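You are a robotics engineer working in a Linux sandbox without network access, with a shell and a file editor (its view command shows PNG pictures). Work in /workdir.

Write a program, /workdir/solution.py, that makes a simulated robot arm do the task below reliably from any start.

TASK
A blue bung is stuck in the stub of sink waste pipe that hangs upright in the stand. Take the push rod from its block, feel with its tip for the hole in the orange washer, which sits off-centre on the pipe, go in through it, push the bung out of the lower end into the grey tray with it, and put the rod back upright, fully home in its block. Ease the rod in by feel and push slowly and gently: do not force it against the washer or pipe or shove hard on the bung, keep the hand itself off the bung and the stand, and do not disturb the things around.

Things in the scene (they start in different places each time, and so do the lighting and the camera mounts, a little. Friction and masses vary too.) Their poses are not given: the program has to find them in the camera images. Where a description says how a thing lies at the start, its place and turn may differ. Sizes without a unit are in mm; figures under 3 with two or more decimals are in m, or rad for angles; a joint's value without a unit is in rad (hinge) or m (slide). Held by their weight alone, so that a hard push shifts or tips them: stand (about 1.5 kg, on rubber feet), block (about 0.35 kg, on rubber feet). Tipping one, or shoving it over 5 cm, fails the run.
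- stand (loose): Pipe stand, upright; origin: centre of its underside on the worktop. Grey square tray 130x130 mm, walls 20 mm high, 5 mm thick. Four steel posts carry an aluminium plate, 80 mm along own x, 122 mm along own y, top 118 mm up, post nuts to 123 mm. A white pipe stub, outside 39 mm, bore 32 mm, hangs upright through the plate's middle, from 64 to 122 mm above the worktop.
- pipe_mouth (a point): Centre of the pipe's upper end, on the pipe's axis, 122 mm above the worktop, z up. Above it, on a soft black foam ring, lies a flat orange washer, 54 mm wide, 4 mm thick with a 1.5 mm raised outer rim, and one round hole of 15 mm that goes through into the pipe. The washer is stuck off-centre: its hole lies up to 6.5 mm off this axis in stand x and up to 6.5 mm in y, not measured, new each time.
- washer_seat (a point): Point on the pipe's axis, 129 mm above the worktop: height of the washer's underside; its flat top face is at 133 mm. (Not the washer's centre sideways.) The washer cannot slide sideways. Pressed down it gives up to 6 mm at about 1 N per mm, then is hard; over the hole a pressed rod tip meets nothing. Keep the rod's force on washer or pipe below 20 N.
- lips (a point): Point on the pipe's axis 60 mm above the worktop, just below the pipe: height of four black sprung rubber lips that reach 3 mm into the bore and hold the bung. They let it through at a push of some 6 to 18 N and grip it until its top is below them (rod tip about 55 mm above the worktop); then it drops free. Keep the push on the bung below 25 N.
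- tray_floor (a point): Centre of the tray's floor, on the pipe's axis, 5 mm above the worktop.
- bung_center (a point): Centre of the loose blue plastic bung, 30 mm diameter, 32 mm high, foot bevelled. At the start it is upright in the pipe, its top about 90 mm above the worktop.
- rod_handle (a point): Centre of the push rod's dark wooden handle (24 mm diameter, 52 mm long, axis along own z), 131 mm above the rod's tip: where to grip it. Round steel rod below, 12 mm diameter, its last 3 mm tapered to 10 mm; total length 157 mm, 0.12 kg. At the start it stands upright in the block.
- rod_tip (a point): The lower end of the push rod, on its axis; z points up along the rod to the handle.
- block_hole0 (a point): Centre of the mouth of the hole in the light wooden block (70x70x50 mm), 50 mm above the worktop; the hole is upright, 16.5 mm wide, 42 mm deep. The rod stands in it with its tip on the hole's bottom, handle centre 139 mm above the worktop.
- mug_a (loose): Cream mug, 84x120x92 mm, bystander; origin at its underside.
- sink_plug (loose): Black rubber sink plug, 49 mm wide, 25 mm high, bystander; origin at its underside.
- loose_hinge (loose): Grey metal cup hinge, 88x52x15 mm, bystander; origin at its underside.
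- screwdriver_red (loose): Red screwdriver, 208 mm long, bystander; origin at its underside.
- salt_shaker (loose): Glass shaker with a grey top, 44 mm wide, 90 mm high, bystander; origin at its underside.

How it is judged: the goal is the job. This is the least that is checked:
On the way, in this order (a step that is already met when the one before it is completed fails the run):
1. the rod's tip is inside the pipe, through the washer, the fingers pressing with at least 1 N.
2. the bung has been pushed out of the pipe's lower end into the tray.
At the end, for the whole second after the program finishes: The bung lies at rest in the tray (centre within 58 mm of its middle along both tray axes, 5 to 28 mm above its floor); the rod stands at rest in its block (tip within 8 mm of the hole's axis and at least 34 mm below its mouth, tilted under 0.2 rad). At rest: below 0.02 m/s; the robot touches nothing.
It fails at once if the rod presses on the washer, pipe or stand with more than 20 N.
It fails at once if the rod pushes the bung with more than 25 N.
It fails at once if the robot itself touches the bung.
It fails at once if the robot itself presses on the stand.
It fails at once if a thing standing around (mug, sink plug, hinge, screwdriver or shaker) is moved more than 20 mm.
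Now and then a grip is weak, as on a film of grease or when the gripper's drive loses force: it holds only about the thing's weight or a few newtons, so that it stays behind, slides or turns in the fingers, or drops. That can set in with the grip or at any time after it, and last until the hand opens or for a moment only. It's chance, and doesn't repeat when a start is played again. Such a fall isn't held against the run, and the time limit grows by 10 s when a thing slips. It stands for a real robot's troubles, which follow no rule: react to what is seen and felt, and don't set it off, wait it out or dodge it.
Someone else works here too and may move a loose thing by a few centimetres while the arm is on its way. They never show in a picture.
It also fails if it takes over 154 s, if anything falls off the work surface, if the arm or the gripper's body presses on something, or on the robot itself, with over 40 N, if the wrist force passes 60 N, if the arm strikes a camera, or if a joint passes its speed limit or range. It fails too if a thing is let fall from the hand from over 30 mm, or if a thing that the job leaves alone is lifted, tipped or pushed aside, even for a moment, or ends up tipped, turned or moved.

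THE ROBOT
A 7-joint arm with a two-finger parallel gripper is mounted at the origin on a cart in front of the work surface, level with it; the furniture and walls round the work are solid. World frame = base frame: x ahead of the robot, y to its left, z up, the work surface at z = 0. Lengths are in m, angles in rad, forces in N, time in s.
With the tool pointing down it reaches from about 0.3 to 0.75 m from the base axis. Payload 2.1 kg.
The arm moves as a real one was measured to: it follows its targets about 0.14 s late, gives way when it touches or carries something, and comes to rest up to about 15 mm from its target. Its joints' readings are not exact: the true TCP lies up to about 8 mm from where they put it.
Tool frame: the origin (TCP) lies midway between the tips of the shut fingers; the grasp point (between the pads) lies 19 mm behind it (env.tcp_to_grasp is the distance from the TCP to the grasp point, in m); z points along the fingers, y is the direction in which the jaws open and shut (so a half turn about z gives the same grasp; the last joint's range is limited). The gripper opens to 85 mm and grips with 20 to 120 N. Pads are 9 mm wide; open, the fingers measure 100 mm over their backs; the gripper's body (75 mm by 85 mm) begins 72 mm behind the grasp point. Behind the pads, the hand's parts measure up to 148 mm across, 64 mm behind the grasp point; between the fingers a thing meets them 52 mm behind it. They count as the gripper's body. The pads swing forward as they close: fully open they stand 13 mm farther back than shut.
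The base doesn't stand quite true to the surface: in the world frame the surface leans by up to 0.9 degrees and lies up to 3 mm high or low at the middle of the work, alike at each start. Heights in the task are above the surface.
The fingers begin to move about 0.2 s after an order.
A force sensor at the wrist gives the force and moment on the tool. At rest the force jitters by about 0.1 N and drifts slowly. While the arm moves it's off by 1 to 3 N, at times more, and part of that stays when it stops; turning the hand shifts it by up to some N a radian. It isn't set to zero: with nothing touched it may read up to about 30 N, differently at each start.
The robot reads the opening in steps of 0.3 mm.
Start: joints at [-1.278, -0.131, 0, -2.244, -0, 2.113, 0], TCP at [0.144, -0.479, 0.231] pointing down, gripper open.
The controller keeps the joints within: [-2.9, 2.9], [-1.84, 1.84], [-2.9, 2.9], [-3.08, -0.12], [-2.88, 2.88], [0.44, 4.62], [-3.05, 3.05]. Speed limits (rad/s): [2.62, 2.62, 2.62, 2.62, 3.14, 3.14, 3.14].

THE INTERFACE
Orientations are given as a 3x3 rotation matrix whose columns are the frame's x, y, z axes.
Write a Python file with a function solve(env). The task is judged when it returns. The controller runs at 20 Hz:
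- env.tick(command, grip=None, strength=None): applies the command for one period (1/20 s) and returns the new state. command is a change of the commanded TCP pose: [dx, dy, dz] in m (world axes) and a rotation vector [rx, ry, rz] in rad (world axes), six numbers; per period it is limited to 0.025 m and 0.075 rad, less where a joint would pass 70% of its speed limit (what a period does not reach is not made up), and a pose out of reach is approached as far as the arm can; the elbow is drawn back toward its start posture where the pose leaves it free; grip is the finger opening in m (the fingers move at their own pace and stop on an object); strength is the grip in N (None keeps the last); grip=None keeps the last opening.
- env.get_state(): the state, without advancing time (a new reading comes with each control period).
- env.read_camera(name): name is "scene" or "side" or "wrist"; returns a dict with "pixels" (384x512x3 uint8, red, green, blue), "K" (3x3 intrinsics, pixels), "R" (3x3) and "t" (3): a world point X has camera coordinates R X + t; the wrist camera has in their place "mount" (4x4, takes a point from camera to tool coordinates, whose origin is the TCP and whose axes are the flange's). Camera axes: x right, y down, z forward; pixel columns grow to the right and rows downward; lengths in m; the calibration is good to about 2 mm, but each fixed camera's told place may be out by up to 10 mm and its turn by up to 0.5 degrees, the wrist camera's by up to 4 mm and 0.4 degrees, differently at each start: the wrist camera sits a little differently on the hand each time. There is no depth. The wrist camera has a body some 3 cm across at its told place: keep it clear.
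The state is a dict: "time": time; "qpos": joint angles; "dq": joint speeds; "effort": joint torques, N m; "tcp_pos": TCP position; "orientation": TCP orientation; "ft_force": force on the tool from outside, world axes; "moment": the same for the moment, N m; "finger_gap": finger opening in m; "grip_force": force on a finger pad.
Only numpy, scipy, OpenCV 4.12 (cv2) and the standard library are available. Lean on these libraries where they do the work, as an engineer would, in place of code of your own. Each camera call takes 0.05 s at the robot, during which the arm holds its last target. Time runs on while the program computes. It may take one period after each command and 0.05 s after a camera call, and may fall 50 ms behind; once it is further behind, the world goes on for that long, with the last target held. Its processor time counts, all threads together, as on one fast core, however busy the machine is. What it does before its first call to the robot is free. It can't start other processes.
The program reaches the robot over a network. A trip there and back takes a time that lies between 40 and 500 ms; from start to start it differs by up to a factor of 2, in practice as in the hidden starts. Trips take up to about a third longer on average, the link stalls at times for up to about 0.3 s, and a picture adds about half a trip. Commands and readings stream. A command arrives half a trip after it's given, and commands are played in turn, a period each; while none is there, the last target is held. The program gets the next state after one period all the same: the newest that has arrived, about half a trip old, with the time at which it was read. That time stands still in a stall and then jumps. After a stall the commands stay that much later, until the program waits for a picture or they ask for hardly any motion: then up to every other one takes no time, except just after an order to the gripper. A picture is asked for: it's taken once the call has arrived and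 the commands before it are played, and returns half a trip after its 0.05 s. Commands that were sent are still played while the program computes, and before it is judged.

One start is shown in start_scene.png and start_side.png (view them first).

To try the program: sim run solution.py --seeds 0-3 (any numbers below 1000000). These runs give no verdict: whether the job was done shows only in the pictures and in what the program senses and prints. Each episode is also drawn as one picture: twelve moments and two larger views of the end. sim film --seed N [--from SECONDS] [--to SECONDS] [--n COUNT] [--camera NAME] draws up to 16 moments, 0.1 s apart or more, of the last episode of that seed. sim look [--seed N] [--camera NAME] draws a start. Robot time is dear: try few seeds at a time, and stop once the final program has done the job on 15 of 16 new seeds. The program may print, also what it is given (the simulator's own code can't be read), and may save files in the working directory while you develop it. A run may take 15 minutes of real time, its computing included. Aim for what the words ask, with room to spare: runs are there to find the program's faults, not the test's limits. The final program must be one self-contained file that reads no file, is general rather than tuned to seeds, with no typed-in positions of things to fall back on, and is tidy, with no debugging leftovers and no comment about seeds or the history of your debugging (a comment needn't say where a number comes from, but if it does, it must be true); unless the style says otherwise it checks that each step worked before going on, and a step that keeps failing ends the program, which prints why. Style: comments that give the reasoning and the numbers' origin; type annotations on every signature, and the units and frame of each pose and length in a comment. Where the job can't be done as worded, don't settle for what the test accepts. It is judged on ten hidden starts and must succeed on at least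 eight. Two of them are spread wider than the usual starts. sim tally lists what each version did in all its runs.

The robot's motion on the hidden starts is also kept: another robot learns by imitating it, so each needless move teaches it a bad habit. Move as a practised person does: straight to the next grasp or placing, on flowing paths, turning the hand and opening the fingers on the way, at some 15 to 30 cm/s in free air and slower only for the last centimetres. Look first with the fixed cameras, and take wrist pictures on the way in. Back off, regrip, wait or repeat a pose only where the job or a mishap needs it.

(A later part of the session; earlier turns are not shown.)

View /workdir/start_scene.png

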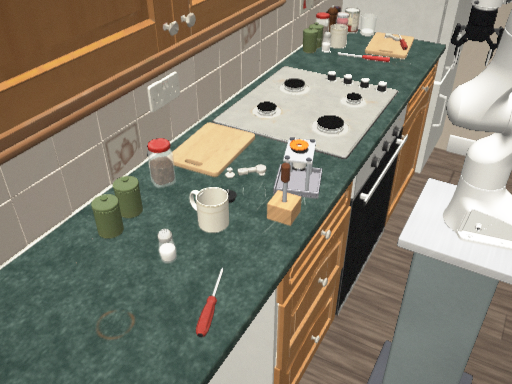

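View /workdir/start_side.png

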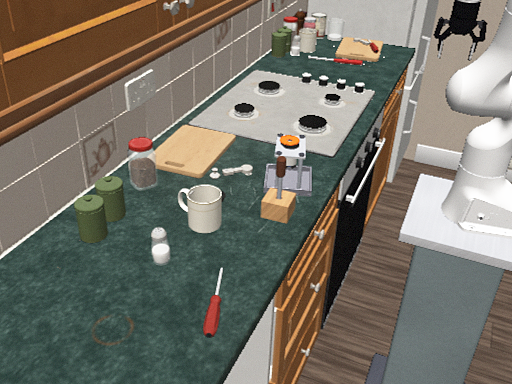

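```bash
cd /workdir && cat -n solution.py | sed -n 1,430p
```

```bash
cd /workdir && cat -n solution.py | sed -n 431,900p
```

```bash
cd /workdir && cat devtail.py dev.sh t14.py edlib.py f_miss.py f_lean.py; ls; sim tally
```

```text
     1	"""Push the bung out of the waste pipe with the push rod, and put the rod back.
     2	
     3	The fixed cameras say roughly where rod and washer are.  One wrist picture on
     4	the way in to each of the three places (rod, washer, block) gives the aim; the
     5	last millimetres and the push are done by feel.
     6	
     7	Units: m, rad, N, s.  "World" is the robot's base frame (z up).  "Tool" has its
     8	origin at the TCP, z along the fingers and y along the jaws' travel.  A "height"
     9	is above the worktop, which lies within a few mm of world z = 0.
    10	"""
    11	from collections import deque
    12	from dataclasses import dataclass
    13	from itertools import product
    14	from typing import Any, Callable, Iterator, Optional, Sequence
    15	
    16	import cv2
    17	import numpy as np
    18	from scipy.optimize import least_squares
    19	from scipy.spatial.transform import Rotation
    20	
    21	Array = np.ndarray
    22	Leg = tuple[Array, float]  # a straight stretch: its end (world, m) and its speed (m/s)
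    23	UP = np.array([0.0, 0.0, 1.0])
    24	
    25	# Sizes from the task description (m).
    26	HANDLE_TO_TIP = 0.131        # handle centre to rod tip
    27	HANDLE_HALF = 0.026          # half the handle's length
    28	HANDLE_HEIGHT = 0.139        # handle centre, rod home in its block
    29	BLOCK_HEIGHT = 0.050
    30	BLOCK_DEPTH = 0.042          # of the block's hole
    31	WASHER_HEIGHT = 0.133        # its flat top face
    32	WASHER_RIM = 0.0015
    33	PLATE_HEIGHT = 0.118
    34	BUNG_DEPTH = 0.043           # washer top to bung top (133 - 90 mm)
    35	FREE_DEPTH = 0.078           # washer top to where the lips let go (133 - 55 mm)
    36	
    37	# Sizes as they show in wrist pictures (m), measured there.  They differ a little
    38	# from the true ones: round things are faceted and bright faces bloom.
    39	HANDLE_RADIUS, HANDLE_END_RADIUS, HANDLE_BEVEL = 0.01173, 0.009, 0.0052
    40	SHAFT_RADIUS = 0.0059
    41	WASHER_RADIUS = 0.0267
    42	BLOCK_HALF = 0.0354
    43	PAD_HALF_WIDTH, PAD_THICKNESS, PAD_LENGTH = 0.0044, 0.0013, 0.0445
    44	
    45	# The arm.
    46	PERIOD = 0.05                # s
    47	REACH = 0.78                 # m from the base axis: the stated 0.75 plus the fixed cameras' error
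    48	NEARBY = 0.12                # m: how far from its expected place the wrist camera seeks a thing
    49	LOOP_TICKS = 16              # periods from a command to seeing its effect (measured: up to 0.8 s)
    50	TRAVEL_SPEED = 0.28          # m/s, free air
    51	HOVER = 0.035                # m of clearance at which a wrist picture is taken
    52	OPEN = 0.070                 # m: clears the handle even at the rod's full lean in the block
    53	GRIP = 60.0                  # N: friction to spare for an 18 N push
    54	EMPTY_GAP = 0.016            # m: narrower than this, the 24 mm handle is not in the fingers
    55	TOUCH = 2.5                  # N: clear of the sensor's error at creeping speed (about 1 N)
    56	BUMP = 8.0                   # N: clear of its error in a slow approach
    57	TRAVEL_BUMP = 20.0           # N: clear of its error at travelling speed (9 N was seen)
    58	PUSH_LIMIT = 22.0            # N: between the 18 N the lips may need and the 25 N allowed
    59	FINGER_ROOM = 0.015          # m kept between the fingertips and the washer
    60	TRIES = 4
    61	
    62	# The wall cupboard hangs over the back of the worktop, level with the wrist.  Its front
    63	# was measured by touch and in the fixed cameras' pictures.
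    64	CUPBOARD_X = 0.63            # world, m
    65	HEADING = -0.52              # rad from world x to tool x: turns the wrist's lug away from it
    66	WRIST_RADIUS = 0.05          # m, at that heading
    67	WRIST_LEVER = 0.14           # m from the grasp up to the cupboard's underside, rod above the washer
    68	MAX_LEAN = 0.35              # rad: the narrow pads then still cross 26 mm of the handle
    69	
    70	
    71	class Failure(Exception):
    72	    """A step keeps failing; the message says why."""
    73	
    74	
    75	class Bumped(Failure):
    76	    """The tool met something where the way should have been free."""
    77	
    78	
    79	class RodLost(Exception):
    80	    """The rod is no longer held, or held too weakly to go on."""
    81	
    82	
    83	# ------------------------------------------------------------------ geometry
    84	
    85	def unit(vector: Array) -> Array:
    86	    return vector / np.linalg.norm(vector)
    87	
    88	
    89	def turn_between(start: Array, end: Array) -> Array:
    90	    """The smallest rotation (3x3) that takes one direction to another."""
    91	    return Rotation.align_vectors([end], [start])[0].as_matrix()
    92	
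    93	
    94	def ring(radius: float, z: float = 0.0, count: int = 24) -> Array:
    95	    """Points (m) on a circle round the z axis."""
    96	    angle = np.linspace(0.0, 2 * np.pi, count, endpoint=False)
    97	    return np.column_stack([radius * np.cos(angle), radius * np.sin(angle), np.full(count, z)])
    98	
    99	
   100	@dataclass(frozen=True)
   101	class Rod:
   102	    """Pose of the rod, in the world or the tool frame as its user says."""
   103	    centre: Array  # of the handle, m
   104	    up: Array      # unit vector from tip to handle
   105	
   106	    @property
   107	    def tip(self) -> Array:
   108	        return self.centre - HANDLE_TO_TIP * self.up
   109	
   110	
   111	# -------------------------------------------------------------------- vision
   112	
   113	@dataclass(frozen=True)
   114	class View:
   115	    """A picture and its camera's pose in some frame (world or tool)."""
   116	    pixels: Array  # RGB, float32
   117	    K: Array       # intrinsics, px
   118	    axes: Array    # columns: the camera's axes in that frame
   119	    origin: Array  # the camera's place in that frame, m
   120	
   121	    def project(self, points: Array) -> Array:
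   122	        """Points (..., 3; m) to pixels (..., 2)."""
   123	        rays = (points - self.origin) @ self.axes @ self.K.T
   124	        return rays[..., :2] / rays[..., 2:]
   125	
   126	    def at_height(self, pixels: Array, z: float) -> Array:
   127	        """Pixels (..., 2) to the points (..., 3; m) they show on the plane at z (m)."""
   128	        rays = np.insert(pixels, 2, 1.0, axis=-1) @ np.linalg.inv(self.K).T @ self.axes.T
   129	        return self.origin + rays * (z - self.origin[2]) / rays[..., 2:]
   130	
   131	    def mask(self, colour: tuple) -> Array:
   132	        """1.0 where the picture lies within an HSV range, else 0.0."""
   133	        hsv = cv2.cvtColor(self.pixels.astype(np.uint8), cv2.COLOR_RGB2HSV)
   134	        return cv2.inRange(hsv, *colour).astype(np.float32) / 255
   135	
   136	
   137	# HSV ranges (OpenCV's scale), set wide round the colours seen in the pictures.
   138	ORANGE = ((6, 80, 160), (32, 255, 255))
   139	PALE = ((0, 0, 130), (180, 50, 255))
   140	DARK_WOOD = ((0, 55, 20), (20, 255, 165))
   141	LIGHT_WOOD = ((10, 30, 160), (35, 150, 255))
   142	BLUE = ((98, 90, 50), (125, 255, 255))
   143	
   144	# What makes a thing's edge, as weights on the RGB step across it.  With one column
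   145	# the inside must be the higher; with more, any step in those channels counts.
   146	DARKER = np.full((3, 1), -1 / 3)
   147	BRIGHTER = np.array([[1.0], [0.0], [0.0]])
   148	MORE_ORANGE = np.array([[0.5], [0.0], [-0.5]])
   149	TINT_STEP = np.array([[1.0, 1.0, 0.2], [-1.0, 0.0, 0.2], [0.0, -1.0, 0.2]])  # hue counts most
   150	ANY_STEP = np.eye(3) / np.sqrt(3)
   151	MIN_STEP = 8.0    # grey levels: a few times the pixel noise
   152	MIN_SHOWN = 0.55  # share of an outline that must lie on edges; the rest may lack contrast
   153	MIN_AGREED = 0.8  # share of the edges found along it that must lie on it
   154	
   155	
   156	@dataclass(frozen=True)
   157	class Part:
   158	    """A convex piece of a model, which shows as the hull of its points."""
   159	    points: Array        # m, in the view's frame
   160	    contrast: Array
   161	
   162	
   163	Model = Callable[[Array], list[Part]]  # parameters to parts, each hiding those after it
   164	Measure = Callable[[View, Array, Sequence[Array]], Optional[Array]]  # view, near, hidden to a hole
   165	
   166	
   167	def sample(image: Array, pixels: Array) -> Array:
   168	    """The image's values at a grid (n, m, 2) of sub-pixel positions."""
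   169	    return cv2.remap(image, pixels.astype(np.float32), None, cv2.INTER_LINEAR,
   170	                     borderMode=cv2.BORDER_REPLICATE)
   171	
   172	
   173	def hull_sides(corners: Array) -> tuple[Array, Array, Array]:
   174	    """Start index, end index and outward normal of each side of the corners' (px) hull."""
   175	    start = cv2.convexHull(corners.astype(np.float32), returnPoints=False).ravel()
   176	    end = np.roll(start, -1)
   177	    side = corners[end] - corners[start]
   178	    return start, end, side[:, ::-1] * [1, -1] / np.linalg.norm(side, axis=1, keepdims=True)
   179	
   180	
   181	def covered(pixels: Array, corners: Array) -> Array:
   182	    """Which pixels lie in the corners' hull, or within a blurred edge (2.5 px) of it."""
   183	    start, _, normal = hull_sides(corners)
   184	    return (pixels @ normal.T - (corners[start] * normal).sum(axis=1)).max(axis=1) < 2.5
   185	
   186	
   187	def find_edges(view: View, parts: list[Part], hidden: Sequence[Array], reach: float) -> list[Array]:
   188	    """Search across the parts' outlines, every 2 px, for an edge within reach (px).
   189	
   190	    For each visible sample: the two model points it lies between (indices), its share
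   191	    of the way from one to the other, the outline's normal, the edge (px) and its strength.
   192	    """
   193	    covers, found, first = list(hidden), [], 0
   194	    offsets = np.arange(-reach, reach + 0.1, 0.25)
   195	    for part in parts:
   196	        corners = view.project(part.points)
   197	        start, end, normal = hull_sides(corners)
   198	        run = np.r_[0.0, np.cumsum(np.linalg.norm(corners[end] - corners[start], axis=1))]
   199	        side, share = np.divmod(np.interp(np.arange(1.0, run[-1], 2.0), run, range(len(run))), 1)
   200	        start, end, normal = (a[side.astype(int)] for a in (start, end, normal))
   201	        share = share[:, None]
   202	        outline = corners[start] * (1 - share) + corners[end] * share
   203	
   204	        across = outline[:, None] + offsets[:, None] * normal[:, None]
   205	        half = 0.7 * normal[:, None]
   206	        step = (sample(view.pixels, across - half) - sample(view.pixels, across + half)) @ part.contrast
   207	        step = step[..., 0] if step.shape[2] == 1 else np.linalg.norm(step, axis=2)
   208	        # Of two edges prefer the nearer; the centroid of its peak places it within the pixel.
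   209	        best = (step * np.exp(-0.5 * (offsets / reach) ** 2)).argmax(axis=1)
   210	        peak = step[np.arange(len(best)), best]
   211	        weight = np.maximum(step - peak[:, None] / 2, 0) * (abs(offsets - offsets[best, None]) < 1.6)
   212	        edge = outline + normal * (weight @ offsets / (weight.sum(axis=1) + 1e-9))[:, None]
   213	
   214	        visible = np.all((outline > 0) & (outline < view.pixels.shape[1::-1]), axis=1)
   215	        for cover in covers:
   216	            visible &= ~covered(outline, cover)
   217	        found.append([a[visible] for a in (first + start, first + end, share, normal, edge, peak)])
   218	        first += len(corners)
   219	        covers.append(corners)
   220	    return [np.concatenate(column) for column in zip(*found)]
   221	
   222	
   223	def fit_once(view: View, model: Model, guess: Array, spread: Sequence[float],
   224	             hidden: Sequence[Array]) -> tuple[float, Array]:
   225	    """Draw the model's outline from a guess onto the nearby edges, in ever finer passes.
   226	
   227	    Returns the share of the outline that then lies on edges (0 if too poor to trust),
   228	    and the parameters.
   229	    """
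   230	    def misfit(change: Array) -> Array:
   231	        """Distance (px) from the outline to each edge found."""
   232	        corners = view.project(np.vstack([part.points for part in model(guess + change * spread)]))
   233	        return ((corners[start] * (1 - share) + corners[end] * share - edge) * normal).sum(axis=1)
   234	
   235	    def residuals(change: Array) -> Array:
   236	        # Cauchy loss on the edges, so that stray ones don't pull; plain squares on the change.
   237	        scaled = misfit(change)[peak > MIN_STEP] / (reach / 4)
   238	        return np.r_[np.sign(scaled) * np.sqrt(np.log1p(scaled ** 2)) * reach / 3, change]
   239	
   240	    change = np.zeros(len(guess))
   241	    for reach in (6.0, 4.0, 3.0, 2.0):
   242	        start, end, share, normal, edge, peak = find_edges(view, model(guess + change * spread), hidden, reach)
   243	        change = least_squares(residuals, change, max_nfev=8, xtol=1e-3, ftol=1e-3).x
   244	    on_edge = (peak > MIN_STEP) & (abs(misfit(change)) < 1.0)
   245	    enough = max(20, MIN_SHOWN * len(peak), MIN_AGREED * np.sum(peak > MIN_STEP))
   246	    return (on_edge.mean() if on_edge.sum() > enough else 0.0), guess + change * spread
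   247	
   248	
   249	def fit_outline(view: View, model: Model, guesses: Sequence[Array], spread: Sequence[float],
   250	                hidden: Sequence[Array] = ()) -> Optional[Array]:
   251	    """The model's parameters that lay its outline on the picture's edges, or None.
   252	
   253	    Tries the four guesses with most edge along them.  spread is how far each parameter
   254	    may be expected to lie from a good guess; hidden are polygons (px) to leave out.
   255	    """
   256	    def promise(guess: Array) -> float:
   257	        peak = find_edges(view, model(guess), hidden, 2.0)[-1]
   258	        return float(np.clip(peak, 0, 3 * MIN_STEP).sum() / (len(peak) + 10))
   259	
   260	    best, result = 0.0, None
   261	    for guess in sorted(guesses, key=promise, reverse=True)[:4]:
   262	        quality, values = fit_once(view, model, guess, spread, hidden)
   263	        if quality > best:
   264	            best, result = quality, values
   265	        if best > 0.95:
   266	            break
   267	    return result
   268	
   269	
   270	def locate(view: View, z: float, clues: Sequence[tuple[tuple, Array, Optional[Array]]],
   271	           near: Array, within: float) -> Optional[tuple[Array, float]]:
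   272	    """Roughly where a thing at height z (m) is (world, m), and a score from 0 to 1.
   273	
   274	    Each clue is a colour, with the offsets (world, m) from the thing at which it should
   275	    show and, if any, those at which it should not.  The first is the thing's own colour.
   276	    Only places within (m, sideways) of near (world, m) are tried.
   277	    """
   278	    def share(mask: Array, offsets: Optional[Array]) -> Array:
   279	        if offsets is None:
   280	            return np.zeros(len(places))
   281	        return sample(mask, view.project(places[:, None] + offsets)).mean(axis=1)
   282	
   283	    masks = [view.mask(colour) for colour, _, _ in clues]
   284	    places = view.at_height(np.argwhere(masks[0])[:, ::-1].astype(float), z)
   285	    places = places[np.linalg.norm((places - near)[:, :2], axis=1) < within]
   286	    if len(places) == 0:
   287	        return None
   288	    places = places[::len(places) // 5000 + 1]  # enough to hit it, few enough to be quick
   289	    score = np.prod([np.maximum(share(mask, inside) - share(mask, outside), 0.0)
   290	                     for mask, (_, inside, outside) in zip(masks, clues)], axis=0)
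   291	    if score.max() < 0.2:
   292	        return None
   293	    near_best = np.linalg.norm(places - places[score.argmax()], axis=1) < 0.025
   294	    return places[near_best & (score > 0.85 * score.max())].mean(axis=0), float(score.max())
   295	
   296	
   297	def spot_washer(view: View, near: Array, within: float) -> Optional[tuple[Array, float]]:
   298	    """Rough middle (world, m) of the washer's 4 mm thick disc: orange on the pale plate."""
   299	    z = WASHER_HEIGHT - 0.002
   300	    return locate(view, z, [(ORANGE, ring(0.020), ring(0.036)), (PALE, ring(0.037, PLATE_HEIGHT - z), None)],
   301	                  near, within)
   302	
   303	
   304	def spot_handle(view: View, near: Array, within: float) -> Optional[tuple[Array, float]]:
   305	    """Rough handle centre (world, m) from a fixed camera: a dark bar above a light block."""
   306	    bar = np.outer(np.linspace(-0.024, 0.024, 9), UP)
   307	    top = ring(0.022, BLOCK_HEIGHT - HANDLE_HEIGHT)
   308	    side = view.axes[:, 0]
   309	    return locate(view, HANDLE_HEIGHT, [(DARK_WOOD, bar, np.vstack([bar + 0.022 * side, bar - 0.022 * side])),
   310	                                        (LIGHT_WOOD, top, np.vstack([top + 0.075 * side, top - 0.075 * side]))],
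   311	                  near, within)
   312	
   313	
   314	def spot_in_all(views: Sequence[View],
   315	                spot: Callable[[View, Array, float], Optional[tuple[Array, float]]]) -> list[Optional[Array]]:
   316	    """Each view's place (world, m) for a thing: of their favourites, the one all see best."""
   317	    best, places = 0.0, [None] * len(views)
   318	    for favourite in filter(None, (spot(view, np.zeros(3), REACH) for view in views)):
   319	        spots = [spot(view, favourite[0], 0.08) for view in views]  # they differ by up to 5 cm
   320	        score = sum(found[1] for found in spots if found)
   321	        if score > best:
   322	            best, places = score, [found[0] if found else None for found in spots]
   323	    return places
   324	
   325	
   326	def pad_parts(gap: float) -> list[Part]:
   327	    """The two rubber pads (tool frame, m) at a finger opening of gap (m)."""
   328	    # They swing on links; 57 mm ones give the stated 13 mm setback when fully open.
   329	    tip = np.sqrt(0.057 ** 2 - (gap / 2 - 0.006) ** 2) - np.sqrt(0.057 ** 2 - 0.006 ** 2)
   330	    box = np.array(list(product((-PAD_HALF_WIDTH, PAD_HALF_WIDTH), (gap / 2, gap / 2 + PAD_THICKNESS),
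   331	                                (tip, tip - PAD_LENGTH))))
   332	    return [Part(box, DARKER), Part(box * [1, -1, 1], DARKER)]
   333	
   334	
   335	def finger_outlines(view: View, gap: float) -> list[Array]:
   336	    """What the pads and the links behind them hide (px) in a tool-frame view at gap (m)."""
   337	    link = np.array(list(product((-0.015, 0.015), (gap / 2 + 0.001, gap / 2 + 0.03), (-0.058, -0.085))))
   338	    return [view.project(points) for points in (*(pad.points for pad in pad_parts(gap)), link, link * [1, -1, 1])]
   339	
   340	
   341	CAP = np.vstack([ring(HANDLE_END_RADIUS, HANDLE_HALF), ring(HANDLE_RADIUS, HANDLE_HALF - HANDLE_BEVEL)])
   342	HANDLE = np.vstack([CAP, -CAP])
   343	SHAFT = np.vstack([ring(SHAFT_RADIUS, -HANDLE_HALF), ring(SHAFT_RADIUS, 0.003 - HANDLE_TO_TIP),
   344	                   ring(SHAFT_RADIUS - 0.001, -HANDLE_TO_TIP)])  # the last 3 mm taper by 1 mm
   345	
   346	
   347	def rod_parts(rod: Rod) -> list[Part]:
   348	    """The handle's bevelled cap (set off by its shading), the whole handle, and the shaft."""
   349	    across = unit(np.cross([0.0, 1.0, 0.0], rod.up))
   350	    axes = np.array([across, np.cross(rod.up, across), rod.up])
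   351	    return [Part(rod.centre + CAP @ axes, TINT_STEP),
   352	            Part(rod.centre + HANDLE @ axes, TINT_STEP),
   353	            Part(rod.centre + SHAFT @ axes, ANY_STEP)]
   354	
   355	
   356	def rod_outlines(view: View, rod: Rod) -> list[Array]:
   357	    """What the rod (in the view's frame) hides (px)."""
   358	    return [view.project(part.points) for part in rod_parts(rod)]
   359	
   360	
   361	SHIFTS = np.vstack([np.zeros(3), ring(0.003, count=6), ring(0.007, count=6)])  # round a rough place, m
   362	
   363	
   364	def measure_mount(view: View, gap: float) -> Optional[Array]:
   365	    """How far (tool frame, m) the wrist camera sits from its told place, from the pads."""
   366	    def model(shift: Array) -> list[Part]:
   367	        return [Part(pad.points - shift, pad.contrast) for pad in pad_parts(gap)]
   368	
   369	    steps = np.linspace(-0.0045, 0.0045, 7)  # the told place is good to 4 mm
   370	    return fit_outline(view, model, [np.array([x, y, 0.0]) for x in steps for y in steps], [0.003] * 3)
   371	
   372	
   373	def measure_washer(view: View, near: Array, hidden: Sequence[Array]) -> Optional[Array]:
   374	    """Centre of the hole in the washer's top face (world, m); its size gives the height."""
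   375	    def model(centre: Array) -> list[Part]:
   376	        return [Part(centre + ring(WASHER_RADIUS, WASHER_RIM, 48), MORE_ORANGE)]
   377	
   378	    rough = spot_washer(view, near, NEARBY)
   379	    if rough is None:
   380	        return None
   381	    return fit_outline(view, model, [rough[0] + shift for shift in SHIFTS], [0.008] * 3, hidden)
   382	
   383	
   384	def measure_block(view: View, near: Array, hidden: Sequence[Array]) -> Optional[Array]:
   385	    """Centre of the block's top face, the mouth of its hole (world, m)."""
   386	    def model(pose: Array) -> list[Part]:
   387	        square = Rotation.from_rotvec(pose[3] * UP).apply(ring(BLOCK_HALF * np.sqrt(2), count=4))
   388	        # The sides are modelled too, or the lower edge of a well-lit one passes for the top's.
   389	        top = pose[:3] + square
   390	        return [Part(top, BRIGHTER), Part(np.vstack([top, top - BLOCK_HEIGHT * UP]), BRIGHTER)]
   391	
   392	    rough = locate(view, BLOCK_HEIGHT, [(LIGHT_WOOD, ring(0.031), ring(0.052))], near, NEARBY)
   393	    if rough is None:
   394	        return None
   395	    guesses = [np.r_[rough[0] + shift, yaw] for shift in SHIFTS for yaw in np.arange(0, np.pi / 2, 0.13)]
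   396	    pose = fit_outline(view, model, guesses, [0.008, 0.008, 0.004, 0.1], hidden)
   397	    return None if pose is None else pose[:3]
   398	
   399	
   400	def measure_standing_rod(view: View, pivot: Array, rises: Sequence[float],
   401	                         hidden: Sequence[Array]) -> Optional[Rod]:
   402	    """The rod (world) standing through a hole at pivot (world, m), perhaps leaning.
   403	
   404	    rises are the heights (m) above pivot at which to look for the handle's centre.
   405	    """
   406	    def model(centre: Array) -> list[Part]:
   407	        return rod_parts(Rod(centre, unit(centre - pivot)))[:2]
   408	
   409	    # Its play in the block lets the handle swing up to about 14 mm off the axis.
   410	    leans = np.vstack([np.zeros(3), ring(0.005, count=6), ring(0.010, count=12), ring(0.015, count=18)])
   411	    guesses = [pivot + rise * UP + lean for rise in rises for lean in leans]
   412	    centre = fit_outline(view, model, guesses, [0.005, 0.005, 0.003], hidden)
   413	    return None if centre is None else Rod(centre, unit(centre - pivot))
   414	
   415	
   416	def measure_held_rod(view: View, last: Rod, fingers: Sequence[Array], shaft_shows: bool) -> Optional[Rod]:
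   417	    """The rod in the fingers (tool frame): where it last was, or else wherever it has slid."""
   418	    def pose(values: Array) -> Rod:
   419	        return Rod(values[:3], unit(np.r_[values[3:], -1.0]))
   420	
   421	    def model(values: Array) -> list[Part]:
   422	        return rod_parts(pose(values))[:3 if shaft_shows else 2]
   423	
   424	    same = np.r_[last.centre, -last.up[:2] / last.up[2]]
   425	    # It can slide from the palm to the pads' ends, and turn only about the jaws' axis.
   426	    slid = [np.r_[last.centre + last.up * (z - last.centre[2]) / last.up[2], same[3] + turn, 0.0]
   427	            for z in np.arange(-0.046, 0.023, 0.003) for turn in np.linspace(-0.2, 0.2, 9)]
   428	    for guesses in ([same], slid):
   429	        values = fit_outline(view, model, guesses, [0.003, 0.001, 0.004, 0.04, 0.015], fingers)
   430	        if values is not None:
```

```text
   431	            return pose(values)
   432	    return None
   433	
   434	
   435	# -------------------------------------------------------------------- motion
   436	
   437	class Arm:
   438	    """Leads a chosen point of the tool along smooth paths.
   439	
   440	    The arm is a soft spring (about 0.55 N/mm) with sticky joints, and rests a few mm
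   441	    off its target.  Near a hole a sideways trim, learnt from the measured pose, takes
   442	    that out.
   443	    """
   444	
   445	    def __init__(self, env: Any) -> None:
   446	        self.env = env
   447	        self.state = env.get_state()
   448	        self.sent = self.state["tcp_pos"].copy()     # commanded TCP, world, m
   449	        self.rot = self.state["orientation"].copy()  # commanded orientation, world
   450	        self.point = np.zeros(3)                     # the point that is led, tool frame, m
   451	        self.goal = self.sent.copy()                 # where it should be, world, m
   452	        self.trim = np.zeros(3)                      # added to the goal, world, m
   453	        self.velocity = np.zeros(3)                  # of the goal, world, m/s
   454	        self.past = deque([(self.goal, self.trim)], maxlen=LOOP_TICKS)
   455	        self.zero = self.state["ft_force"].copy()    # reading with nothing touched, world, N
   456	        self.opening = OPEN                          # ordered finger opening, m
   457	        self.holding = False
   458	        self.ticks = 0                               # since the led point was chosen
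   459	
   460	    @property
   461	    def position(self) -> Array:
   462	        """Measured place of the led point (world, m)."""
   463	        return self.state["tcp_pos"] + self.state["orientation"] @ self.point
   464	
   465	    @property
   466	    def force(self) -> Array:
   467	        """Contact force on the tool (world, N)."""
   468	        return self.state["ft_force"] - self.zero
   469	
   470	    @property
   471	    def grip_faded(self) -> bool:
   472	        return self.holding and self.state["grip_force"] < 0.75 * GRIP
   473	
   474	    def tare(self) -> None:
   475	        self.zero = self.state["ft_force"].copy()
   476	
   477	    def lead(self, point: Array) -> None:
   478	        """From now on lead another point (tool frame, m); the arm does not move for it.
   479	
   480	        The trim starts at what a steady descent was measured to need: friction holds the
   481	        arm 0.8 mm short of its reach and swings the hand 0.016 rad towards the base.
   482	        """
   483	        self.point = point
   484	        outward = unit(self.sent * [1, 1, 0])
   485	        self.trim = outward * (0.0008 - 0.016 * (self.rot @ point)[2])
   486	        self.goal = self.sent + self.rot @ point - self.trim
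   487	        self.past = deque([(self.goal, self.trim)], maxlen=LOOP_TICKS)
   488	        self.ticks = 0
   489	
   490	    def take_trim(self) -> None:
   491	        """At rest after a descent, take the trim from where the led point really is."""
   492	        commanded = self.goal + self.trim
   493	        self.trim = (commanded - self.position) * [1, 1, 0]
   494	        self.goal = commanded - self.trim
   495	        self.past = deque([(self.goal, self.trim)], maxlen=LOOP_TICKS)
   496	
   497	    def step(self, goal: Array, rot: Optional[Array] = None) -> None:
   498	        """One period towards goal (world, m) and the orientation rot (world)."""
   499	        rot = self.rot if rot is None else rot
   500	        target = goal + self.trim - rot @ self.point
   501	        turn = Rotation.from_matrix(rot @ self.rot.T).as_rotvec()
   502	        self.state = self.env.tick(np.r_[target - self.sent, turn], grip=self.opening, strength=GRIP)
   503	        self.velocity = (goal - self.goal) / PERIOD
   504	        self.sent, self.rot, self.goal = target, rot, goal
   505	        self.past.append((goal, self.trim))
   506	        self.ticks += 1
   507	        if self.holding and self.state["finger_gap"] < EMPTY_GAP:
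   508	            self.holding = False
   509	            raise RodLost
   510	
   511	    def wait(self, seconds: float) -> None:
   512	        for _ in range(round(seconds / PERIOD)):
   513	            self.step(self.goal)
   514	
   515	    def steer(self) -> None:
   516	        """Trim out the sideways error.
   517	
   518	        The measured place answers to the goal and trim of a loop's delay ago, so it is
   519	        held against those.  It says nothing while a move is on its way or still settling.
   520	        """
   521	        goal, trim = self.past[0]
   522	        if self.ticks > 1.5 * LOOP_TICKS and np.linalg.norm((goal - self.goal)[:2]) < 0.002:
   523	            self.trim = self.trim + 0.15 * (trim + goal - self.position - self.trim) * [1, 1, 0]
   524	
   525	    def flow(self, legs: Sequence[Leg], rot: Optional[Array], bump: float) -> Iterator[None]:
   526	        """Flow through legs, turning to rot (world) on the way; yields after each period.
   527	
   528	        Averaging the path over 0.55 s rounds its corners and eases its ends.  Stops and
   529	        raises Bumped if the force on the tool grows by bump (N).
   530	        """
   531	        points = np.array([self.goal, *(end for end, _ in legs)])
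   532	        times = np.r_[0.0, np.cumsum(np.linalg.norm(np.diff(points, axis=0), axis=1)
   533	                                     / [speed for _, speed in legs])]
   534	        window = np.hanning(13)
   535	        ticks = np.arange(-len(window) + 2, times[-1] / PERIOD + len(window) - 1) * PERIOD
   536	        path = np.column_stack([np.convolve(np.interp(ticks, times, axis), window / window.sum(), "valid")
   537	                                for axis in points.T])
   538	        start = self.rot
   539	        turn = Rotation.from_matrix((start if rot is None else rot) @ start.T).as_rotvec()
   540	        allowed = bump + np.linalg.norm(self.force)  # a move may begin in contact
   541	        for goal, share in zip(path, np.linspace(0, 1, len(path))):
   542	            self.step(goal, Rotation.from_rotvec(turn * share ** 2 * (3 - 2 * share)).as_matrix() @ start)
   543	            if np.linalg.norm(self.force) > allowed:
   544	                raise Bumped(f"bumped into something near {np.round(self.position, 3)}")
   545	            yield
   546	
   547	    def drop_trim(self) -> None:
   548	        """Count the trim as part of the goal, before a move in free air."""
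   549	        self.goal, self.trim = self.goal + self.trim, np.zeros(3)
   550	
   551	    def travel(self, legs: Sequence[Leg], rot: Optional[Array] = None) -> None:
   552	        """Flow through legs in free air."""
   553	        self.drop_trim()
   554	        for _ in self.flow(legs, rot, TRAVEL_BUMP):
   555	            pass
   556	
   557	    def approach(self, legs: Sequence[Leg], rot: Array) -> None:
   558	        """Flow through slow legs, trimming the sideways error on the way."""
   559	        for _ in self.flow(legs, rot, BUMP):
   560	            self.steer()
   561	
   562	    def creep(self, aim: Array, sink: float) -> None:
   563	        """One period of easing sideways over aim (world, m) while sinking at sink (m/s)."""
   564	        self.steer()
   565	        wanted = np.r_[(aim - self.goal)[:2] / 0.25, -sink]
   566	        self.step(self.goal + (self.velocity + 0.4 * (wanted - self.velocity)) * PERIOD)
   567	
   568	
   569	# ------------------------------------------------------------------- the job
   570	
   571	class Job:
   572	    """The steps of the task, and what is known so far about where things are."""
   573	
   574	    def __init__(self, env: Any) -> None:
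   575	        self.env = env
   576	        self.arm = Arm(env)
   577	        self.mount_shift: Optional[Array] = None  # wrist camera, true minus told, tool frame, m
   578	        self.rod = Rod(-env.tcp_to_grasp * UP, -UP)  # as held, tool frame
   579	        self.block = np.zeros(3)                  # mouth of the block's hole, world, m
   580	        self.washer = np.zeros(3)                 # mouth of the washer's hole, world, m
   581	        self.upright = self.arm.rot               # of the hand round an upright rod, world
   582	        self.sightings: list[tuple[View, Array, Array]] = []  # fixed view, its handle and washer
   583	        self.drift = np.zeros(3)                  # of the hole last aimed at, world, m/s
   584	        self.bung_out = False
   585	
   586	    # ---- looking
   587	
   588	    def fixed_view(self, name: str) -> View:
   589	        """A picture from a fixed camera, in the world frame."""
   590	        shot = self.env.read_camera(name)
   591	        return View(shot["pixels"].astype(np.float32), shot["K"], shot["R"].T, -shot["R"].T @ shot["t"])
   592	
   593	    def wrist_views(self) -> tuple[View, View]:
   594	        """One wrist picture, in the tool frame and in the world frame."""
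   595	        self.arm.wait(0.25)  # the arm runs 0.14 s late, and must be still to know its pose
   596	        shot = self.env.read_camera("wrist")
   597	        state = self.arm.state = self.env.get_state()
   598	        pixels, axes, origin = shot["pixels"].astype(np.float32), shot["mount"][:3, :3], shot["mount"][:3, 3]
   599	        if self.mount_shift is None:
   600	            self.mount_shift = measure_mount(View(pixels, shot["K"], axes, origin), state["finger_gap"])
   601	        if self.mount_shift is not None:
   602	            origin = origin + self.mount_shift
   603	        rot = state["orientation"]
   604	        return (View(pixels, shot["K"], axes, origin),
   605	                View(pixels, shot["K"], rot @ axes, state["tcp_pos"] + rot @ origin))
   606	
   607	    def survey(self) -> None:
   608	        """Find rod and washer, to 2 or 3 cm, with the fixed cameras."""
   609	        for _ in range(TRIES):
   610	            views = [self.fixed_view(name) for name in ("scene", "side")]
   611	            handles, washers = spot_in_all(views, spot_handle), spot_in_all(views, spot_washer)
   612	            seen = [[place[:2] for place in places if place is not None] for places in (handles, washers)]
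   613	            if all(seen):
   614	                self.block = np.r_[np.mean(seen[0], axis=0), BLOCK_HEIGHT]
   615	                self.washer = np.r_[np.mean(seen[1], axis=0), WASHER_HEIGHT]
   616	                self.sightings = [(view, handle, washer) for view, handle, washer in zip(views, handles, washers)
   617	                                  if handle is not None and washer is not None]
   618	                return
   619	        raise Failure("the fixed cameras do not show both rod and washer")
   620	
   621	    def refine_washer(self, handle: Array) -> None:
   622	        """Correct the fixed cameras' washer by what they got wrong about the handle (world, m).
   623	
   624	        A miss of over 3 cm is more likely a block that has been moved, and is left out.
   625	        """
   626	        places = [view.at_height(view.project(washer) + view.project(handle) - view.project(seen), washer[2])
   627	                  for view, seen, washer in self.sightings if np.linalg.norm(handle - seen) < 0.03]
   628	        if places:
   629	            self.washer = np.r_[np.mean(places, axis=0)[:2], WASHER_HEIGHT]
   630	        self.sightings = []
   631	
   632	    def choose_hand(self) -> None:
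   633	        """Point the hand straight down, or lean it back as far as clearing the cupboard takes.
   634	
   635	        35 mm are kept spare for the cameras' error and for things being moved.
   636	        """
   637	        excess = max(self.block[0], self.washer[0]) + WRIST_RADIUS + 0.035 - CUPBOARD_X
   638	        lean = np.clip(excess / (WRIST_LEVER * np.cos(HEADING)), 0.0, MAX_LEAN)
   639	        self.upright = Rotation.from_euler("ZYX", [HEADING, -lean, np.pi]).as_matrix()
   640	
   641	    def look_with_rod(self, shaft_shows: bool = True) -> tuple[View, list[Array]]:
   642	        """Measure the rod in the fingers anew; return the world view and what the hand hides (px)."""
   643	        tool, world = self.wrist_views()
   644	        fingers = finger_outlines(tool, self.arm.state["finger_gap"])
   645	        rod = measure_held_rod(tool, self.rod, fingers, shaft_shows)
   646	        if rod is None:
   647	            self.arm.wait(PERIOD)  # raises RodLost if the fingers have shut on nothing
   648	            raise Failure("cannot make out the rod in the fingers")
   649	        if np.linalg.norm(rod.tip - self.rod.tip) > 0.006:
   650	            print(f"the rod's tip has slipped {1000 * np.linalg.norm(rod.tip - self.rod.tip):.0f} mm in the hand")
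   651	        self.rod = rod
   652	        self.arm.lead(rod.tip)
   653	        return world, fingers + rod_outlines(tool, rod)
   654	
   655	    # ---- taking the rod
   656	
   657	    def reach_over_block(self) -> None:
   658	        """From the start to above the handle, bowed outwards if the way passes near the base."""
   659	        start = self.arm.goal
   660	        hover = self.block + (HANDLE_HEIGHT - BLOCK_HEIGHT + HANDLE_HALF + HOVER) * UP
   661	        above = hover + 0.04 * UP
   662	        middle = (start + above) / 2 * [1, 1, 0]
   663	        bow = unit(middle) * max(0.0, 0.35 - np.linalg.norm(middle))
   664	        legs = [(start + (above - start) * u + 4 * u * (1 - u) * bow, TRAVEL_SPEED)
   665	                for u in np.linspace(0.1, 1.0, 10)]
   666	        self.arm.travel([*legs, (hover, 0.12)], self.upright)
   667	
   668	    def find_standing_rod(self, in_pipe: bool) -> Optional[Rod]:
   669	        """The rod (world) standing in the block or the pipe below the open hand."""
   670	        tool, view = self.wrist_views()
   671	        fingers = finger_outlines(tool, self.arm.state["finger_gap"])
   672	        if in_pipe:
   673	            # Anywhere from hanging by its handle to standing on the unmoved bung.
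   674	            rises = np.arange(HANDLE_HALF, HANDLE_TO_TIP - BUNG_DEPTH + 0.008, 0.008)
   675	            rod = measure_standing_rod(view, self.washer, rises, fingers)
   676	            if rod is None:
   677	                return None
   678	            washer = measure_washer(view, self.washer, fingers + rod_outlines(view, rod))
   679	            self.washer = self.washer if washer is None else washer
   680	            # The fingers close about 3 s after the picture.
   681	            return Rod(rod.centre + 3.0 * self.drift, unit(rod.centre - self.washer))
   682	        block = measure_block(view, self.block, fingers)
   683	        if block is None:
   684	            return None
   685	        self.block = block
   686	        # A leaning rod crosses the hole's axis half way down.
   687	        return measure_standing_rod(view, block - BLOCK_DEPTH / 2 * UP, [HANDLE_TO_TIP - BLOCK_DEPTH / 2], fingers)
   688	
   689	    def grasp(self, rod: Rod, in_pipe: bool) -> bool:
   690	        """Come down along the standing rod (world) and close on its handle; whether it is held."""
   691	        arm = self.arm
   692	        arm.tare()
   693	        # Aimed at the pads' middle, the handle was measured to end up about 1 mm to their -x side.
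   694	        arm.lead(np.array([0.001, 0.0, -self.env.tcp_to_grasp]))
   695	        grasp = rod.centre
   696	        if in_pipe:  # keep the fingertips off the washer, however low the rod hangs
   697	            grasp = grasp + max(0.0, self.washer[2] + FINGER_ROOM + self.env.tcp_to_grasp - grasp[2]) * rod.up
   698	        leaning = rod.up[2] < np.cos(0.04)
   699	        rot = turn_between(UP, rod.up) @ self.upright if leaning else self.upright
   700	        # In line with the handle before the fingertips pass its top.
   701	        entry = min(HANDLE_HALF + self.env.tcp_to_grasp + 0.012, (arm.goal - grasp) @ rod.up)
   702	        legs = [(grasp + entry * rod.up, 0.07), (grasp + 0.012 * rod.up, 0.07), (grasp, 0.025)]
   703	        try:
   704	            arm.approach(legs if entry > 0.012 else legs[2:], rot)
   705	        except Bumped:
   706	            return False
   707	        arm.opening = 0.0
   708	        for _ in range(round(2.0 / PERIOD)):
   709	            arm.step(arm.goal)
   710	            if arm.state["grip_force"] > 0.8 * GRIP:
   711	                break
   712	        arm.holding = arm.state["grip_force"] > 0.8 * GRIP and EMPTY_GAP < arm.state["finger_gap"] < 0.027
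   713	        if arm.holding:
   714	            to_tool = arm.state["orientation"].T
   715	            centre, up = to_tool @ (rod.centre - arm.state["tcp_pos"]), to_tool @ rod.up
   716	            self.rod = Rod(centre * [1, 0, 1], unit(up * [1, 0, 1]))  # the jaws centre it
   717	            arm.lead(self.rod.tip)
   718	        return arm.holding
   719	
   720	    def let_go(self) -> None:
   721	        """Take any heavy load off the rod and open the fingers."""
   722	        arm = self.arm
   723	        arm.holding = False
   724	        if arm.force[2] > BUMP:  # else the hand would spring down when it opens
   725	            arm.travel([(np.r_[arm.goal[:2] + arm.trim[:2], arm.position[2]], 0.06)])
   726	        for gap in np.linspace(0.022, 0.028, 6):  # gently at first, so as not to flick the rod
   727	            arm.opening = gap
   728	            arm.wait(PERIOD)
   729	        arm.opening = OPEN
   730	        arm.wait(0.15)
   731	        arm.lead(np.zeros(3))
   732	
   733	    def go_above(self, in_pipe: bool) -> None:
   734	        """Bring the empty hand above where the handle stands, or may stand."""
   735	        arm = self.arm
   736	        tip_depth, mouth = (BUNG_DEPTH, self.washer) if in_pipe else (BLOCK_DEPTH, self.block)
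   737	        hover = mouth + (HANDLE_TO_TIP + HANDLE_HALF - tip_depth + HOVER) * UP
   738	        if np.linalg.norm((hover - arm.goal)[:2]) < 0.02:
   739	            arm.travel([(np.r_[arm.goal[:2], hover[2]], 0.15)], self.upright)
   740	        else:
   741	            z = max(arm.goal[2], hover[2] + 0.02)
   742	            arm.travel([(np.r_[arm.goal[:2], z], 0.15), (np.r_[hover[:2], z], TRAVEL_SPEED), (hover, 0.12)],
   743	                       self.upright)
   744	
   745	    def take_rod(self, in_pipe: bool) -> bool:
   746	        """From above it, take the rod that stands in the block or pipe; False if it is not there."""
   747	        for _ in range(TRIES):
   748	            rod = self.find_standing_rod(in_pipe)
   749	            if rod is None:
   750	                return False
   751	            self.refine_washer(rod.centre)
   752	            if self.grasp(rod, in_pipe):
   753	                return True
   754	            print("no firm hold on the handle; opening and looking again")
   755	            self.let_go()
   756	            self.go_above(in_pipe)
   757	        raise Failure("cannot get a firm hold on the handle")
   758	
   759	    # ---- putting the rod into a hole
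   760	
   761	    def carry(self, start: Array, mouth: Array) -> None:
   762	        """Draw the rod out of the hole at start and bring its tip above mouth (both world, m)."""
   763	        arm = self.arm
   764	        arm.drop_trim()
   765	        here = arm.goal
   766	        hover = mouth + HOVER * UP
   767	        # The washer is the highest thing about; the margin covers the arm's sag on the way
   768	        # up (8 mm), the rounding of the corner and a rod that has slid in the fingers.
   769	        high = self.washer[2] + 0.055
   770	        legs = [(np.r_[here[:2], max(here[2], start[2] + 0.005)], 0.10)]
   771	        if np.linalg.norm((mouth - here)[:2]) > 0.03:
   772	            rise = max(start[2] + 0.055, self.washer[2] + 0.02)
   773	            legs += [(np.r_[here[:2], rise], 0.2), (np.r_[0.75 * here[:2] + 0.25 * mouth[:2], high], TRAVEL_SPEED),
   774	                     (np.r_[0.15 * here[:2] + 0.85 * mouth[:2], max(high - 0.02, hover[2] + 0.035)], TRAVEL_SPEED)]
   775	        # Ending straight down leaves the joints' friction as it will be in the last descent.
   776	        for _ in arm.flow([*legs, (hover + 0.03 * UP, 0.2), (hover, 0.10)], self.plumb(), TRAVEL_BUMP):
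   777	            if arm.grip_faded and max(here[2], arm.goal[2]) < start[2]:
   778	                print("the grip has faded with the tip still in the hole; standing the rod down")
   779	                # In the emptied pipe it has to go down until its handle nearly rests on the washer.
   780	                spare = (here - arm.rot @ arm.point)[2] - self.washer[2] - FINGER_ROOM
   781	                arm.travel([(here - spare * UP if self.bung_out and start is self.washer else here, 0.06)])
   782	                raise RodLost
   783	
   784	    def plumb(self) -> Array:
   785	        """Hand orientation (world) that holds the rod upright.
   786	
   787	        A lean under 0.04 rad is let be: errors of worktop and arm come to about half that.
   788	        """
   789	        up = self.upright @ self.rod.up
   790	        return self.upright if up[2] > np.cos(0.04) else turn_between(up, UP) @ self.upright
   791	
   792	    def aim(self, measure: Measure, mouth: Array) -> Array:
   793	        """Measure the hole (world, m) expected at mouth, with the rod hovering upright near it.
   794	
   795	        Tip and hole are in the same picture, so errors of camera and arm cancel.  A hole
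   796	        found out of place may still be moving (the stand can creep by over 1 mm/s), so it
   797	        gets a second picture from close above, and the two give its drift.
   798	        """
   799	        arm = self.arm
   800	        self.drift, seen_at = np.zeros(3), None
   801	        for _ in range(TRIES + 1):
   802	            view, hidden = self.look_with_rod()
   803	            seen = measure(view, mouth, hidden)
   804	            arm.tare()
   805	            if seen is None:  # out of sight or behind the fingers: look from higher up
   806	                arm.travel([(arm.goal + 0.04 * UP, 0.15)])
   807	                continue
   808	            moved, offset, mouth = (seen - mouth) * [1, 1, 0], arm.position - seen, seen
   809	            if seen_at is not None:
   810	                self.drift = np.clip(moved / (arm.state["time"] - seen_at), -0.003, 0.003)
   811	                arm.take_trim()
   812	            expected = seen_at is not None or np.linalg.norm(moved) < 0.006  # the fixed cameras' error
   813	            upright = Rotation.from_matrix(self.plumb() @ arm.rot.T).magnitude() < 0.045
   814	            if expected and upright and np.linalg.norm(offset[:2]) < 0.012 and offset[2] < 1.5 * HOVER:
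   815	                return mouth
   816	            seen_at = arm.state["time"]
   817	            arm.approach([(mouth + 0.028 * UP, 0.12), (mouth + 0.014 * UP, 0.05)], self.plumb())
   818	        raise Failure(f"cannot line the rod up with the hole near {np.round(mouth, 3)}")
   819	
   820	    def lower(self, mouth: Array, drift: Array) -> tuple[bool, Array]:
   821	        """Lower the tip at the hole at mouth (world, m), which moves at drift (world, m/s).
   822	
   823	        Stops when the tip is in or meets something; returns which, and the hole's place by then.
   824	        """
   825	        arm = self.arm
   826	        while mouth[2] - arm.goal[2] < 0.035:
   827	            load, depth = arm.force[2], mouth[2] - arm.position[2]
   828	            if depth > 0.005 + 0.001 * max(load, 0.0):  # deeper than the washer gives (1 mm/N)
   829	                return True, mouth
   830	            if load > (TOUCH if depth > -0.008 else BUMP):
   831	                break
   832	            mouth = mouth + drift * PERIOD
   833	            # 12 mm/s near the face: a touch then grows to some 6 N before the arm can stop.
   834	            # Half that while the tip is further off than its 1.5 mm of play in the washer.
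   835	            off = np.linalg.norm((arm.position - mouth + drift * LOOP_TICKS * PERIOD)[:2])
   836	            slow = np.interp(off, [0.0012, 0.002], [0.012, 0.006])
   837	            arm.creep(mouth, np.interp(arm.goal[2] - mouth[2], [0.005, 0.014, 0.026], [slow, 0.012, 0.045]))
   838	        return False, mouth
   839	
   840	    def feel_for_hole(self, measure: Measure, mouth: Array) -> Optional[Array]:
   841	        """Slide the tip, which has landed beside the hole near mouth (world, m), over the face
   842	        until it drops in.  Returns where that happened (world, m), or None."""
   843	        arm = self.arm
   844	        arm.approach([(np.r_[arm.goal[:2], arm.position[2] - 0.003], 0.03)], arm.rot)  # ease the load
   845	        view, hidden = self.look_with_rod()
   846	        seen = measure(view, mouth, hidden)
   847	        mouth = mouth if seen is None else np.r_[seen[:2], mouth[2]]
   848	        # Friction holds the loaded tip up to 8 mm behind the goal, so the goal is not put on the
   849	        # hole: it is drawn on for as long as the tip is not there.  After 2 s the place sought
   850	        # spirals outwards by 4 mm a turn, less than the 5 mm in which the taper catches.
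   851	        for elapsed in np.arange(0.0, 8.0, PERIOD):
   852	            if arm.force[2] < TOUCH / 2:  # the face has gone from under it
   853	                return np.r_[arm.position[:2], mouth[2]]
   854	            if np.linalg.norm(arm.force) > 1.5 * BUMP:
   855	                break
   856	            angle = np.pi / 2 * elapsed
   857	            sought = mouth + 0.001 * max(elapsed - 2.0, 0.0) * np.array([np.cos(angle), np.sin(angle), 0.0])
   858	            arm.step(arm.goal + unit((sought - arm.position) * [1, 1, 0]) * 0.009 * PERIOD)
   859	        return None
   860	
   861	    def insert(self, measure: Measure, mouth: Array) -> Array:
   862	        """Get the hovering rod's tip into the hole expected at mouth; return its place (world, m)."""
   863	        for _ in range(TRIES):
   864	            mouth = self.aim(measure, mouth)
   865	            # The picture's age and the arm's delay come to about 1.2 s of drift.
   866	            inside, mouth = self.lower(mouth + 1.2 * self.drift, self.drift)
   867	            for _ in range(2):
   868	                felt = None if inside else self.feel_for_hole(measure, mouth)
   869	                if felt is None:
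   870	                    break
   871	                inside, mouth = self.lower(felt, np.zeros(3))
   872	            if inside:
   873	                return mouth
   874	            print("the tip did not find the hole; lifting and looking again")
   875	            self.carry(mouth, mouth)
   876	        raise Failure(f"the tip does not go into the hole near {np.round(mouth, 3)}")
   877	
   878	    def slide_down(self, mouth: Array, sink: float) -> Array:
   879	        """One period of sinking at sink (m/s) with the shaft central in mouth (world, m).
   880	
   881	        Returns mouth, shifted to give way to any side force over the sensor's 1.5 N of error.
   882	        """
   883	        arm = self.arm
   884	        side = arm.force * [1, 1, 0]
   885	        mouth = mouth + side * max(1 - 1.5 / (np.linalg.norm(side) + 1e-9), 0.0) * 0.001 * PERIOD
   886	        up = arm.state["orientation"] @ self.rod.up
   887	        arm.creep(mouth + up * (arm.position[2] - mouth[2]) / up[2], sink)
   888	        return mouth
   889	
   890	    # ---- the bung
   891	
   892	    def push(self) -> bool:
   893	        """Push down the pipe; whether the tip got below the lips and the bung's load has gone."""
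   894	        arm, top = self.arm, self.washer[2]
   895	        depths: deque[float] = deque(maxlen=round(5.0 / PERIOD))
   896	        loads: deque[float] = deque(maxlen=3)
   897	        greatest = 0.0
   898	        while True:
   899	            depth = top - arm.position[2]
   900	            depths.append(depth)
```

```text

# ---------------- development wrapper (not part of the solution)
import pickle as _pk, time as _tm, sys as _sys
_solve = solve
_LOG = dict(ticks=[], pics=[], fits=[], ev=[])
_fit = fit_outline
def fit_outline(view, model, guesses, spread, hidden=()):
    t=_tm.process_time(); r=_fit(view, model, guesses, spread, hidden)
    _LOG['fits'].append((len(_LOG['pics'])-1, model.__qualname__.split('.')[0], r, None if r is None else [view.project(p.points) for p in model(r)], _tm.process_time()-t))
    return r
_step = Arm.step
def _step2(self, goal, rot=None):
    f=_sys._getframe(1); names=[]
    while f and f.f_code.co_name!='run': names.append(f.f_code.co_name); f=f.f_back
    tag=[n for n in names if n not in('flow','approach','travel','creep','wait','slide_down')]
    try: _step(self, goal, rot)
    finally: _LOG['ticks'].append(dict(tag=tag[0] if tag else '', goal=self.goal, trim=self.trim, pos=self.position, f=self.force, s=self.state, sent=self.sent, rot=self.rot))
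Arm.step=_step2
class _Env:
    def __init__(s, e): s.e=e; s.tcp_to_grasp=e.tcp_to_grasp
    def get_state(s): return s.e.get_state()
    def tick(s,c,grip=None,strength=None):
        if 'HOOK' in globals(): grip,strength=HOOK(grip,strength)
        return s.e.tick(c,grip=grip,strength=strength)
    def read_camera(s,n):
        c=s.e.read_camera(n); _LOG['pics'].append((n,c,s.e.get_state(),len(_LOG['ticks']))); return c
def solve(env):
    e=_Env(env)
    try: _solve(e)
    finally:
        t=env.get_state()['time']; e.read_camera('scene')
        name='data/run_%d.pkl'%(_tm.time_ns()//1000%10**11); _pk.dump(_LOG,open(name,'wb'))
        T=_LOG['ticks']; out=[]
        for i,k in enumerate(T):
            if i==0 or k['tag']!=T[i-1]['tag']: out.append([k['tag'],k['s']['time'],0,0])
            out[-1][2]=max(out[-1][2],k['f'][2]); out[-1][3]=max(out[-1][3],np.hypot(*k['f'][:2]))
        print(name,'t=%.1f'%t,' '.join('%s@%.1f(%.0f,%.0f)'%tuple(o) for o in out if o[0]!='wrist_views'))
        W=[(round(k['s']['time'],1),round(k['s']['grip_force'])) for k in T if k['tag'] in('carry','feel_in','push','seat') and k['s']['grip_force']<45]
        if W: print('weak',W[0],W[-1],min(w[1] for w in W))
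        P=[k['pos'][2] for k in T if k['tag'] in('push','carry') and np.linalg.norm(k['goal'][:2]-[k2 for k2 in T if k2['tag']=='push'][0]['goal'][:2])<.02] if any(k['tag']=='push' for k in T) else [0]
        print('lowest tip %.0f'%(1e3*min(P)))
_g=Job.grasp
def _g2(self,rod,ip):
    r=_g(self,rod,ip); print('grasp x,z by joints',np.round(self.rod.centre[::2]*1e3,1), 'lean %.1f'%np.degrees(np.arccos(rod.up[2])),'hand %.0f'%np.degrees(np.arccos(-self.upright[2,2]))); return r
Job.grasp=_g2
_a=Job.aim
def _a2(self,me,m):
    r=_a(self,me,m); print('aim',np.round(r*1e3),'moved',np.round((r-m)[:2]*1e3,1),'drift',np.round(self.drift[:2]*1e3,2),'rod',np.round(self.rod.centre[::2]*1e3,1)); return r
Job.aim=_a2
#!/bin/bash
# dev.sh seeds [extra file]
cat solution.py devtail.py $2 > dev.py; sim run dev.py --seeds $1 | grep -v 'drawn, picture' | sed 's/(forces smoothed.*limit)//'
import pickle,glob,cv2,numpy as np,sys,time
import solution as S
np.set_printoptions(precision=1,suppress=True,linewidth=220)
Q=[];_f=S.fit_once
def fo(*a):r=_f(*a);Q.append(r[0]);return r
S.fit_once=fo;A={};TT={}
def m(n,f,*a):
    Q.clear();t=time.process_time();r=f(*a);TT.setdefault(n,[]).append(time.process_time()-t);A.setdefault(n,[]).append(max(Q,default=0));return r
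rise=[]
for f in sorted(glob.glob('data/run_*')):
    if f[9:20]<sys.argv[1]:continue
    D=pickle.load(open(f,'rb'));c,s=D['pics'][2][1:3]
    if 'mount' not in c:continue
    M=c['mount'];sh=m('mount',S.measure_mount,S.View(c['pixels'].astype(np.float32),c['K'],M[:3,:3],M[:3,3]),s['finger_gap']);o=[]
    for j,(n,r) in {j:(n,r) for j,n,r,p,t in D['fits'] if n in('measure_block','measure_washer') and r is not None}.items():
        c,s=D['pics'][j][1:3];px=c['pixels'].astype(np.float32);tool=S.View(px,c['K'],M[:3,:3],M[:3,3]+sh);R=s['orientation'];w=S.View(px,c['K'],R@M[:3,:3],s['tcp_pos']+R@tool.origin)
        fg=S.finger_outlines(tool,s['finger_gap'])
        if s['finger_gap']<.03:
            rod=m('held',S.measure_held_rod,tool,S.Rod(np.array([0,0,-.0187]),R.T@S.UP),fg,True);hid=fg+S.rod_outlines(tool,rod)
            old=[x for jj,nn,x,p,t in D['fits'] if jj==j and nn=='measure_held_rod'][-1];d=(rod.tip-S.Rod(old[:3],S.unit(np.r_[old[3:],-1])).tip)*1e3;A.setdefault('dtip',[]).append(np.linalg.norm(d)/100)
            b=m(n,getattr(S,n),w,r[:3],hid)
            if n[8]=='b':o+=['B',b*1e3]
        elif n[8]=='b':
            b=m('block open',S.measure_block,w,r[:3],fg);rr=m('standing',S.measure_standing_rod,w,b-.021*S.UP,[.11],fg)
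            o+=[b*1e3,'NOROD' if rr is None else '%.2f/%.1f'%(np.arccos(rr.up[2]),1e3*(rr.centre-b)[2])]
    print(f[-9:-4],*o)
for n,q in A.items():print(n,np.round(np.sort(q)[[0,1,2,3,len(q)//2,-1]]*100,1),np.round(np.mean(TT.get(n,0)),3)*1e3)
s=open('solution.py').read()
def rep(a,b,n=1):
    global s
    assert s.count(a)==n,(a,s.count(a))
    s=s.replace(a,b)
def between(a,b,new):
    global s
    i=s.index(a);j=s.index(b,i);s=s[:i]+new+s[j:]
def save():open('solution.py','w').write(s)

_a3=Job.aim;_n=[0];_rg=np.random.default_rng()
def _a4(self,me,m):
    r=_a3(self,me,m);_n[0]+=1;a=_rg.uniform(0,6.28);e=.005*np.array([np.cos(a),np.sin(a),0]);print('inject',np.round(e*1e3,1));return r+e
Job.aim=_a4

def _ch(self): self.upright = Rotation.from_euler("ZYX", [HEADING, -MAX_LEAN, np.pi]).as_matrix()
Job.choose_hand=_ch
coarse.py
data
dev.py
dev.sh
devtail.py
dump.py
ed1.py
ed2.py
ed3.py
ed4.py
ed5.py
ed6.py
edlib.py
ex1.py
ex2.py
f_lean.py
f_miss.py
h1.py
h2.py
id1.py
kin.py
o.txt
pics
pl.py
solution.py
start_scene.png
start_side.png
t1.py
t10.py
t11.py
t12.py
t13.py
t14.py
t2.py
t3.py
t4.py
t5.py
t6.py
t7.py
t8.py
t9.py
v.py
v2.py
v3.py
v4.py
v5.py
vis.py
vis2.py
version 1, dump.py: 8 runs, on seeds 0-7; peak wrist force 0 N, highest fall 0 mm, largest shift of a thing to be left alone 1 mm
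version 2, ex1.py: 3 runs, on seeds 0-2; peak wrist force 2 N, highest fall 0 mm, largest shift of a thing to be left alone 1 mm
version 3, ex2.py: 3 runs, on seeds 3-5; peak wrist force 7 N, highest fall 11 mm, largest shift of a thing to be left alone 1 mm
version 4, dev.py: 4 runs, on seeds 0-3; peak wrist force 7 N, highest fall 6 mm, largest shift of a thing to be left alone 1 mm
version 5, dev.py: 12 runs, on seeds 10-21; peak wrist force 34 N, highest fall 11 mm, largest shift of a thing to be left alone 1 mm
version 6, dev.py: 4 runs, on seeds 10,13,15,20; peak wrist force 13 N, highest fall 13 mm, largest shift of a thing to be left alone 1 mm
version 7, dev.py: 3 runs, on seeds 12-13,15; peak wrist force 13 N, highest fall 7 mm, largest shift of a thing to be left alone 1 mm
version 8, dev.py: 2 runs, on seeds 12-13; peak wrist force 5 N, highest fall 0 mm, largest shift of a thing to be left alone 1 mm
version 9, dev.py: 4 runs, on seeds 12-13,15,17; peak wrist force 15 N, highest fall 15 mm, largest shift of a thing to be left alone 1 mm
version 10, dev.py: 3 runs, on seeds 14,16,21; peak wrist force 7 N, highest fall 6 mm, largest shift of a thing to be left alone 1 mm
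version 11, dev.py: 3 runs, on seeds 2,11,18; peak wrist force 8 N, highest fall 12 mm, largest shift of a thing to be left alone 1 mm
The program as it stands hasn't run.
```

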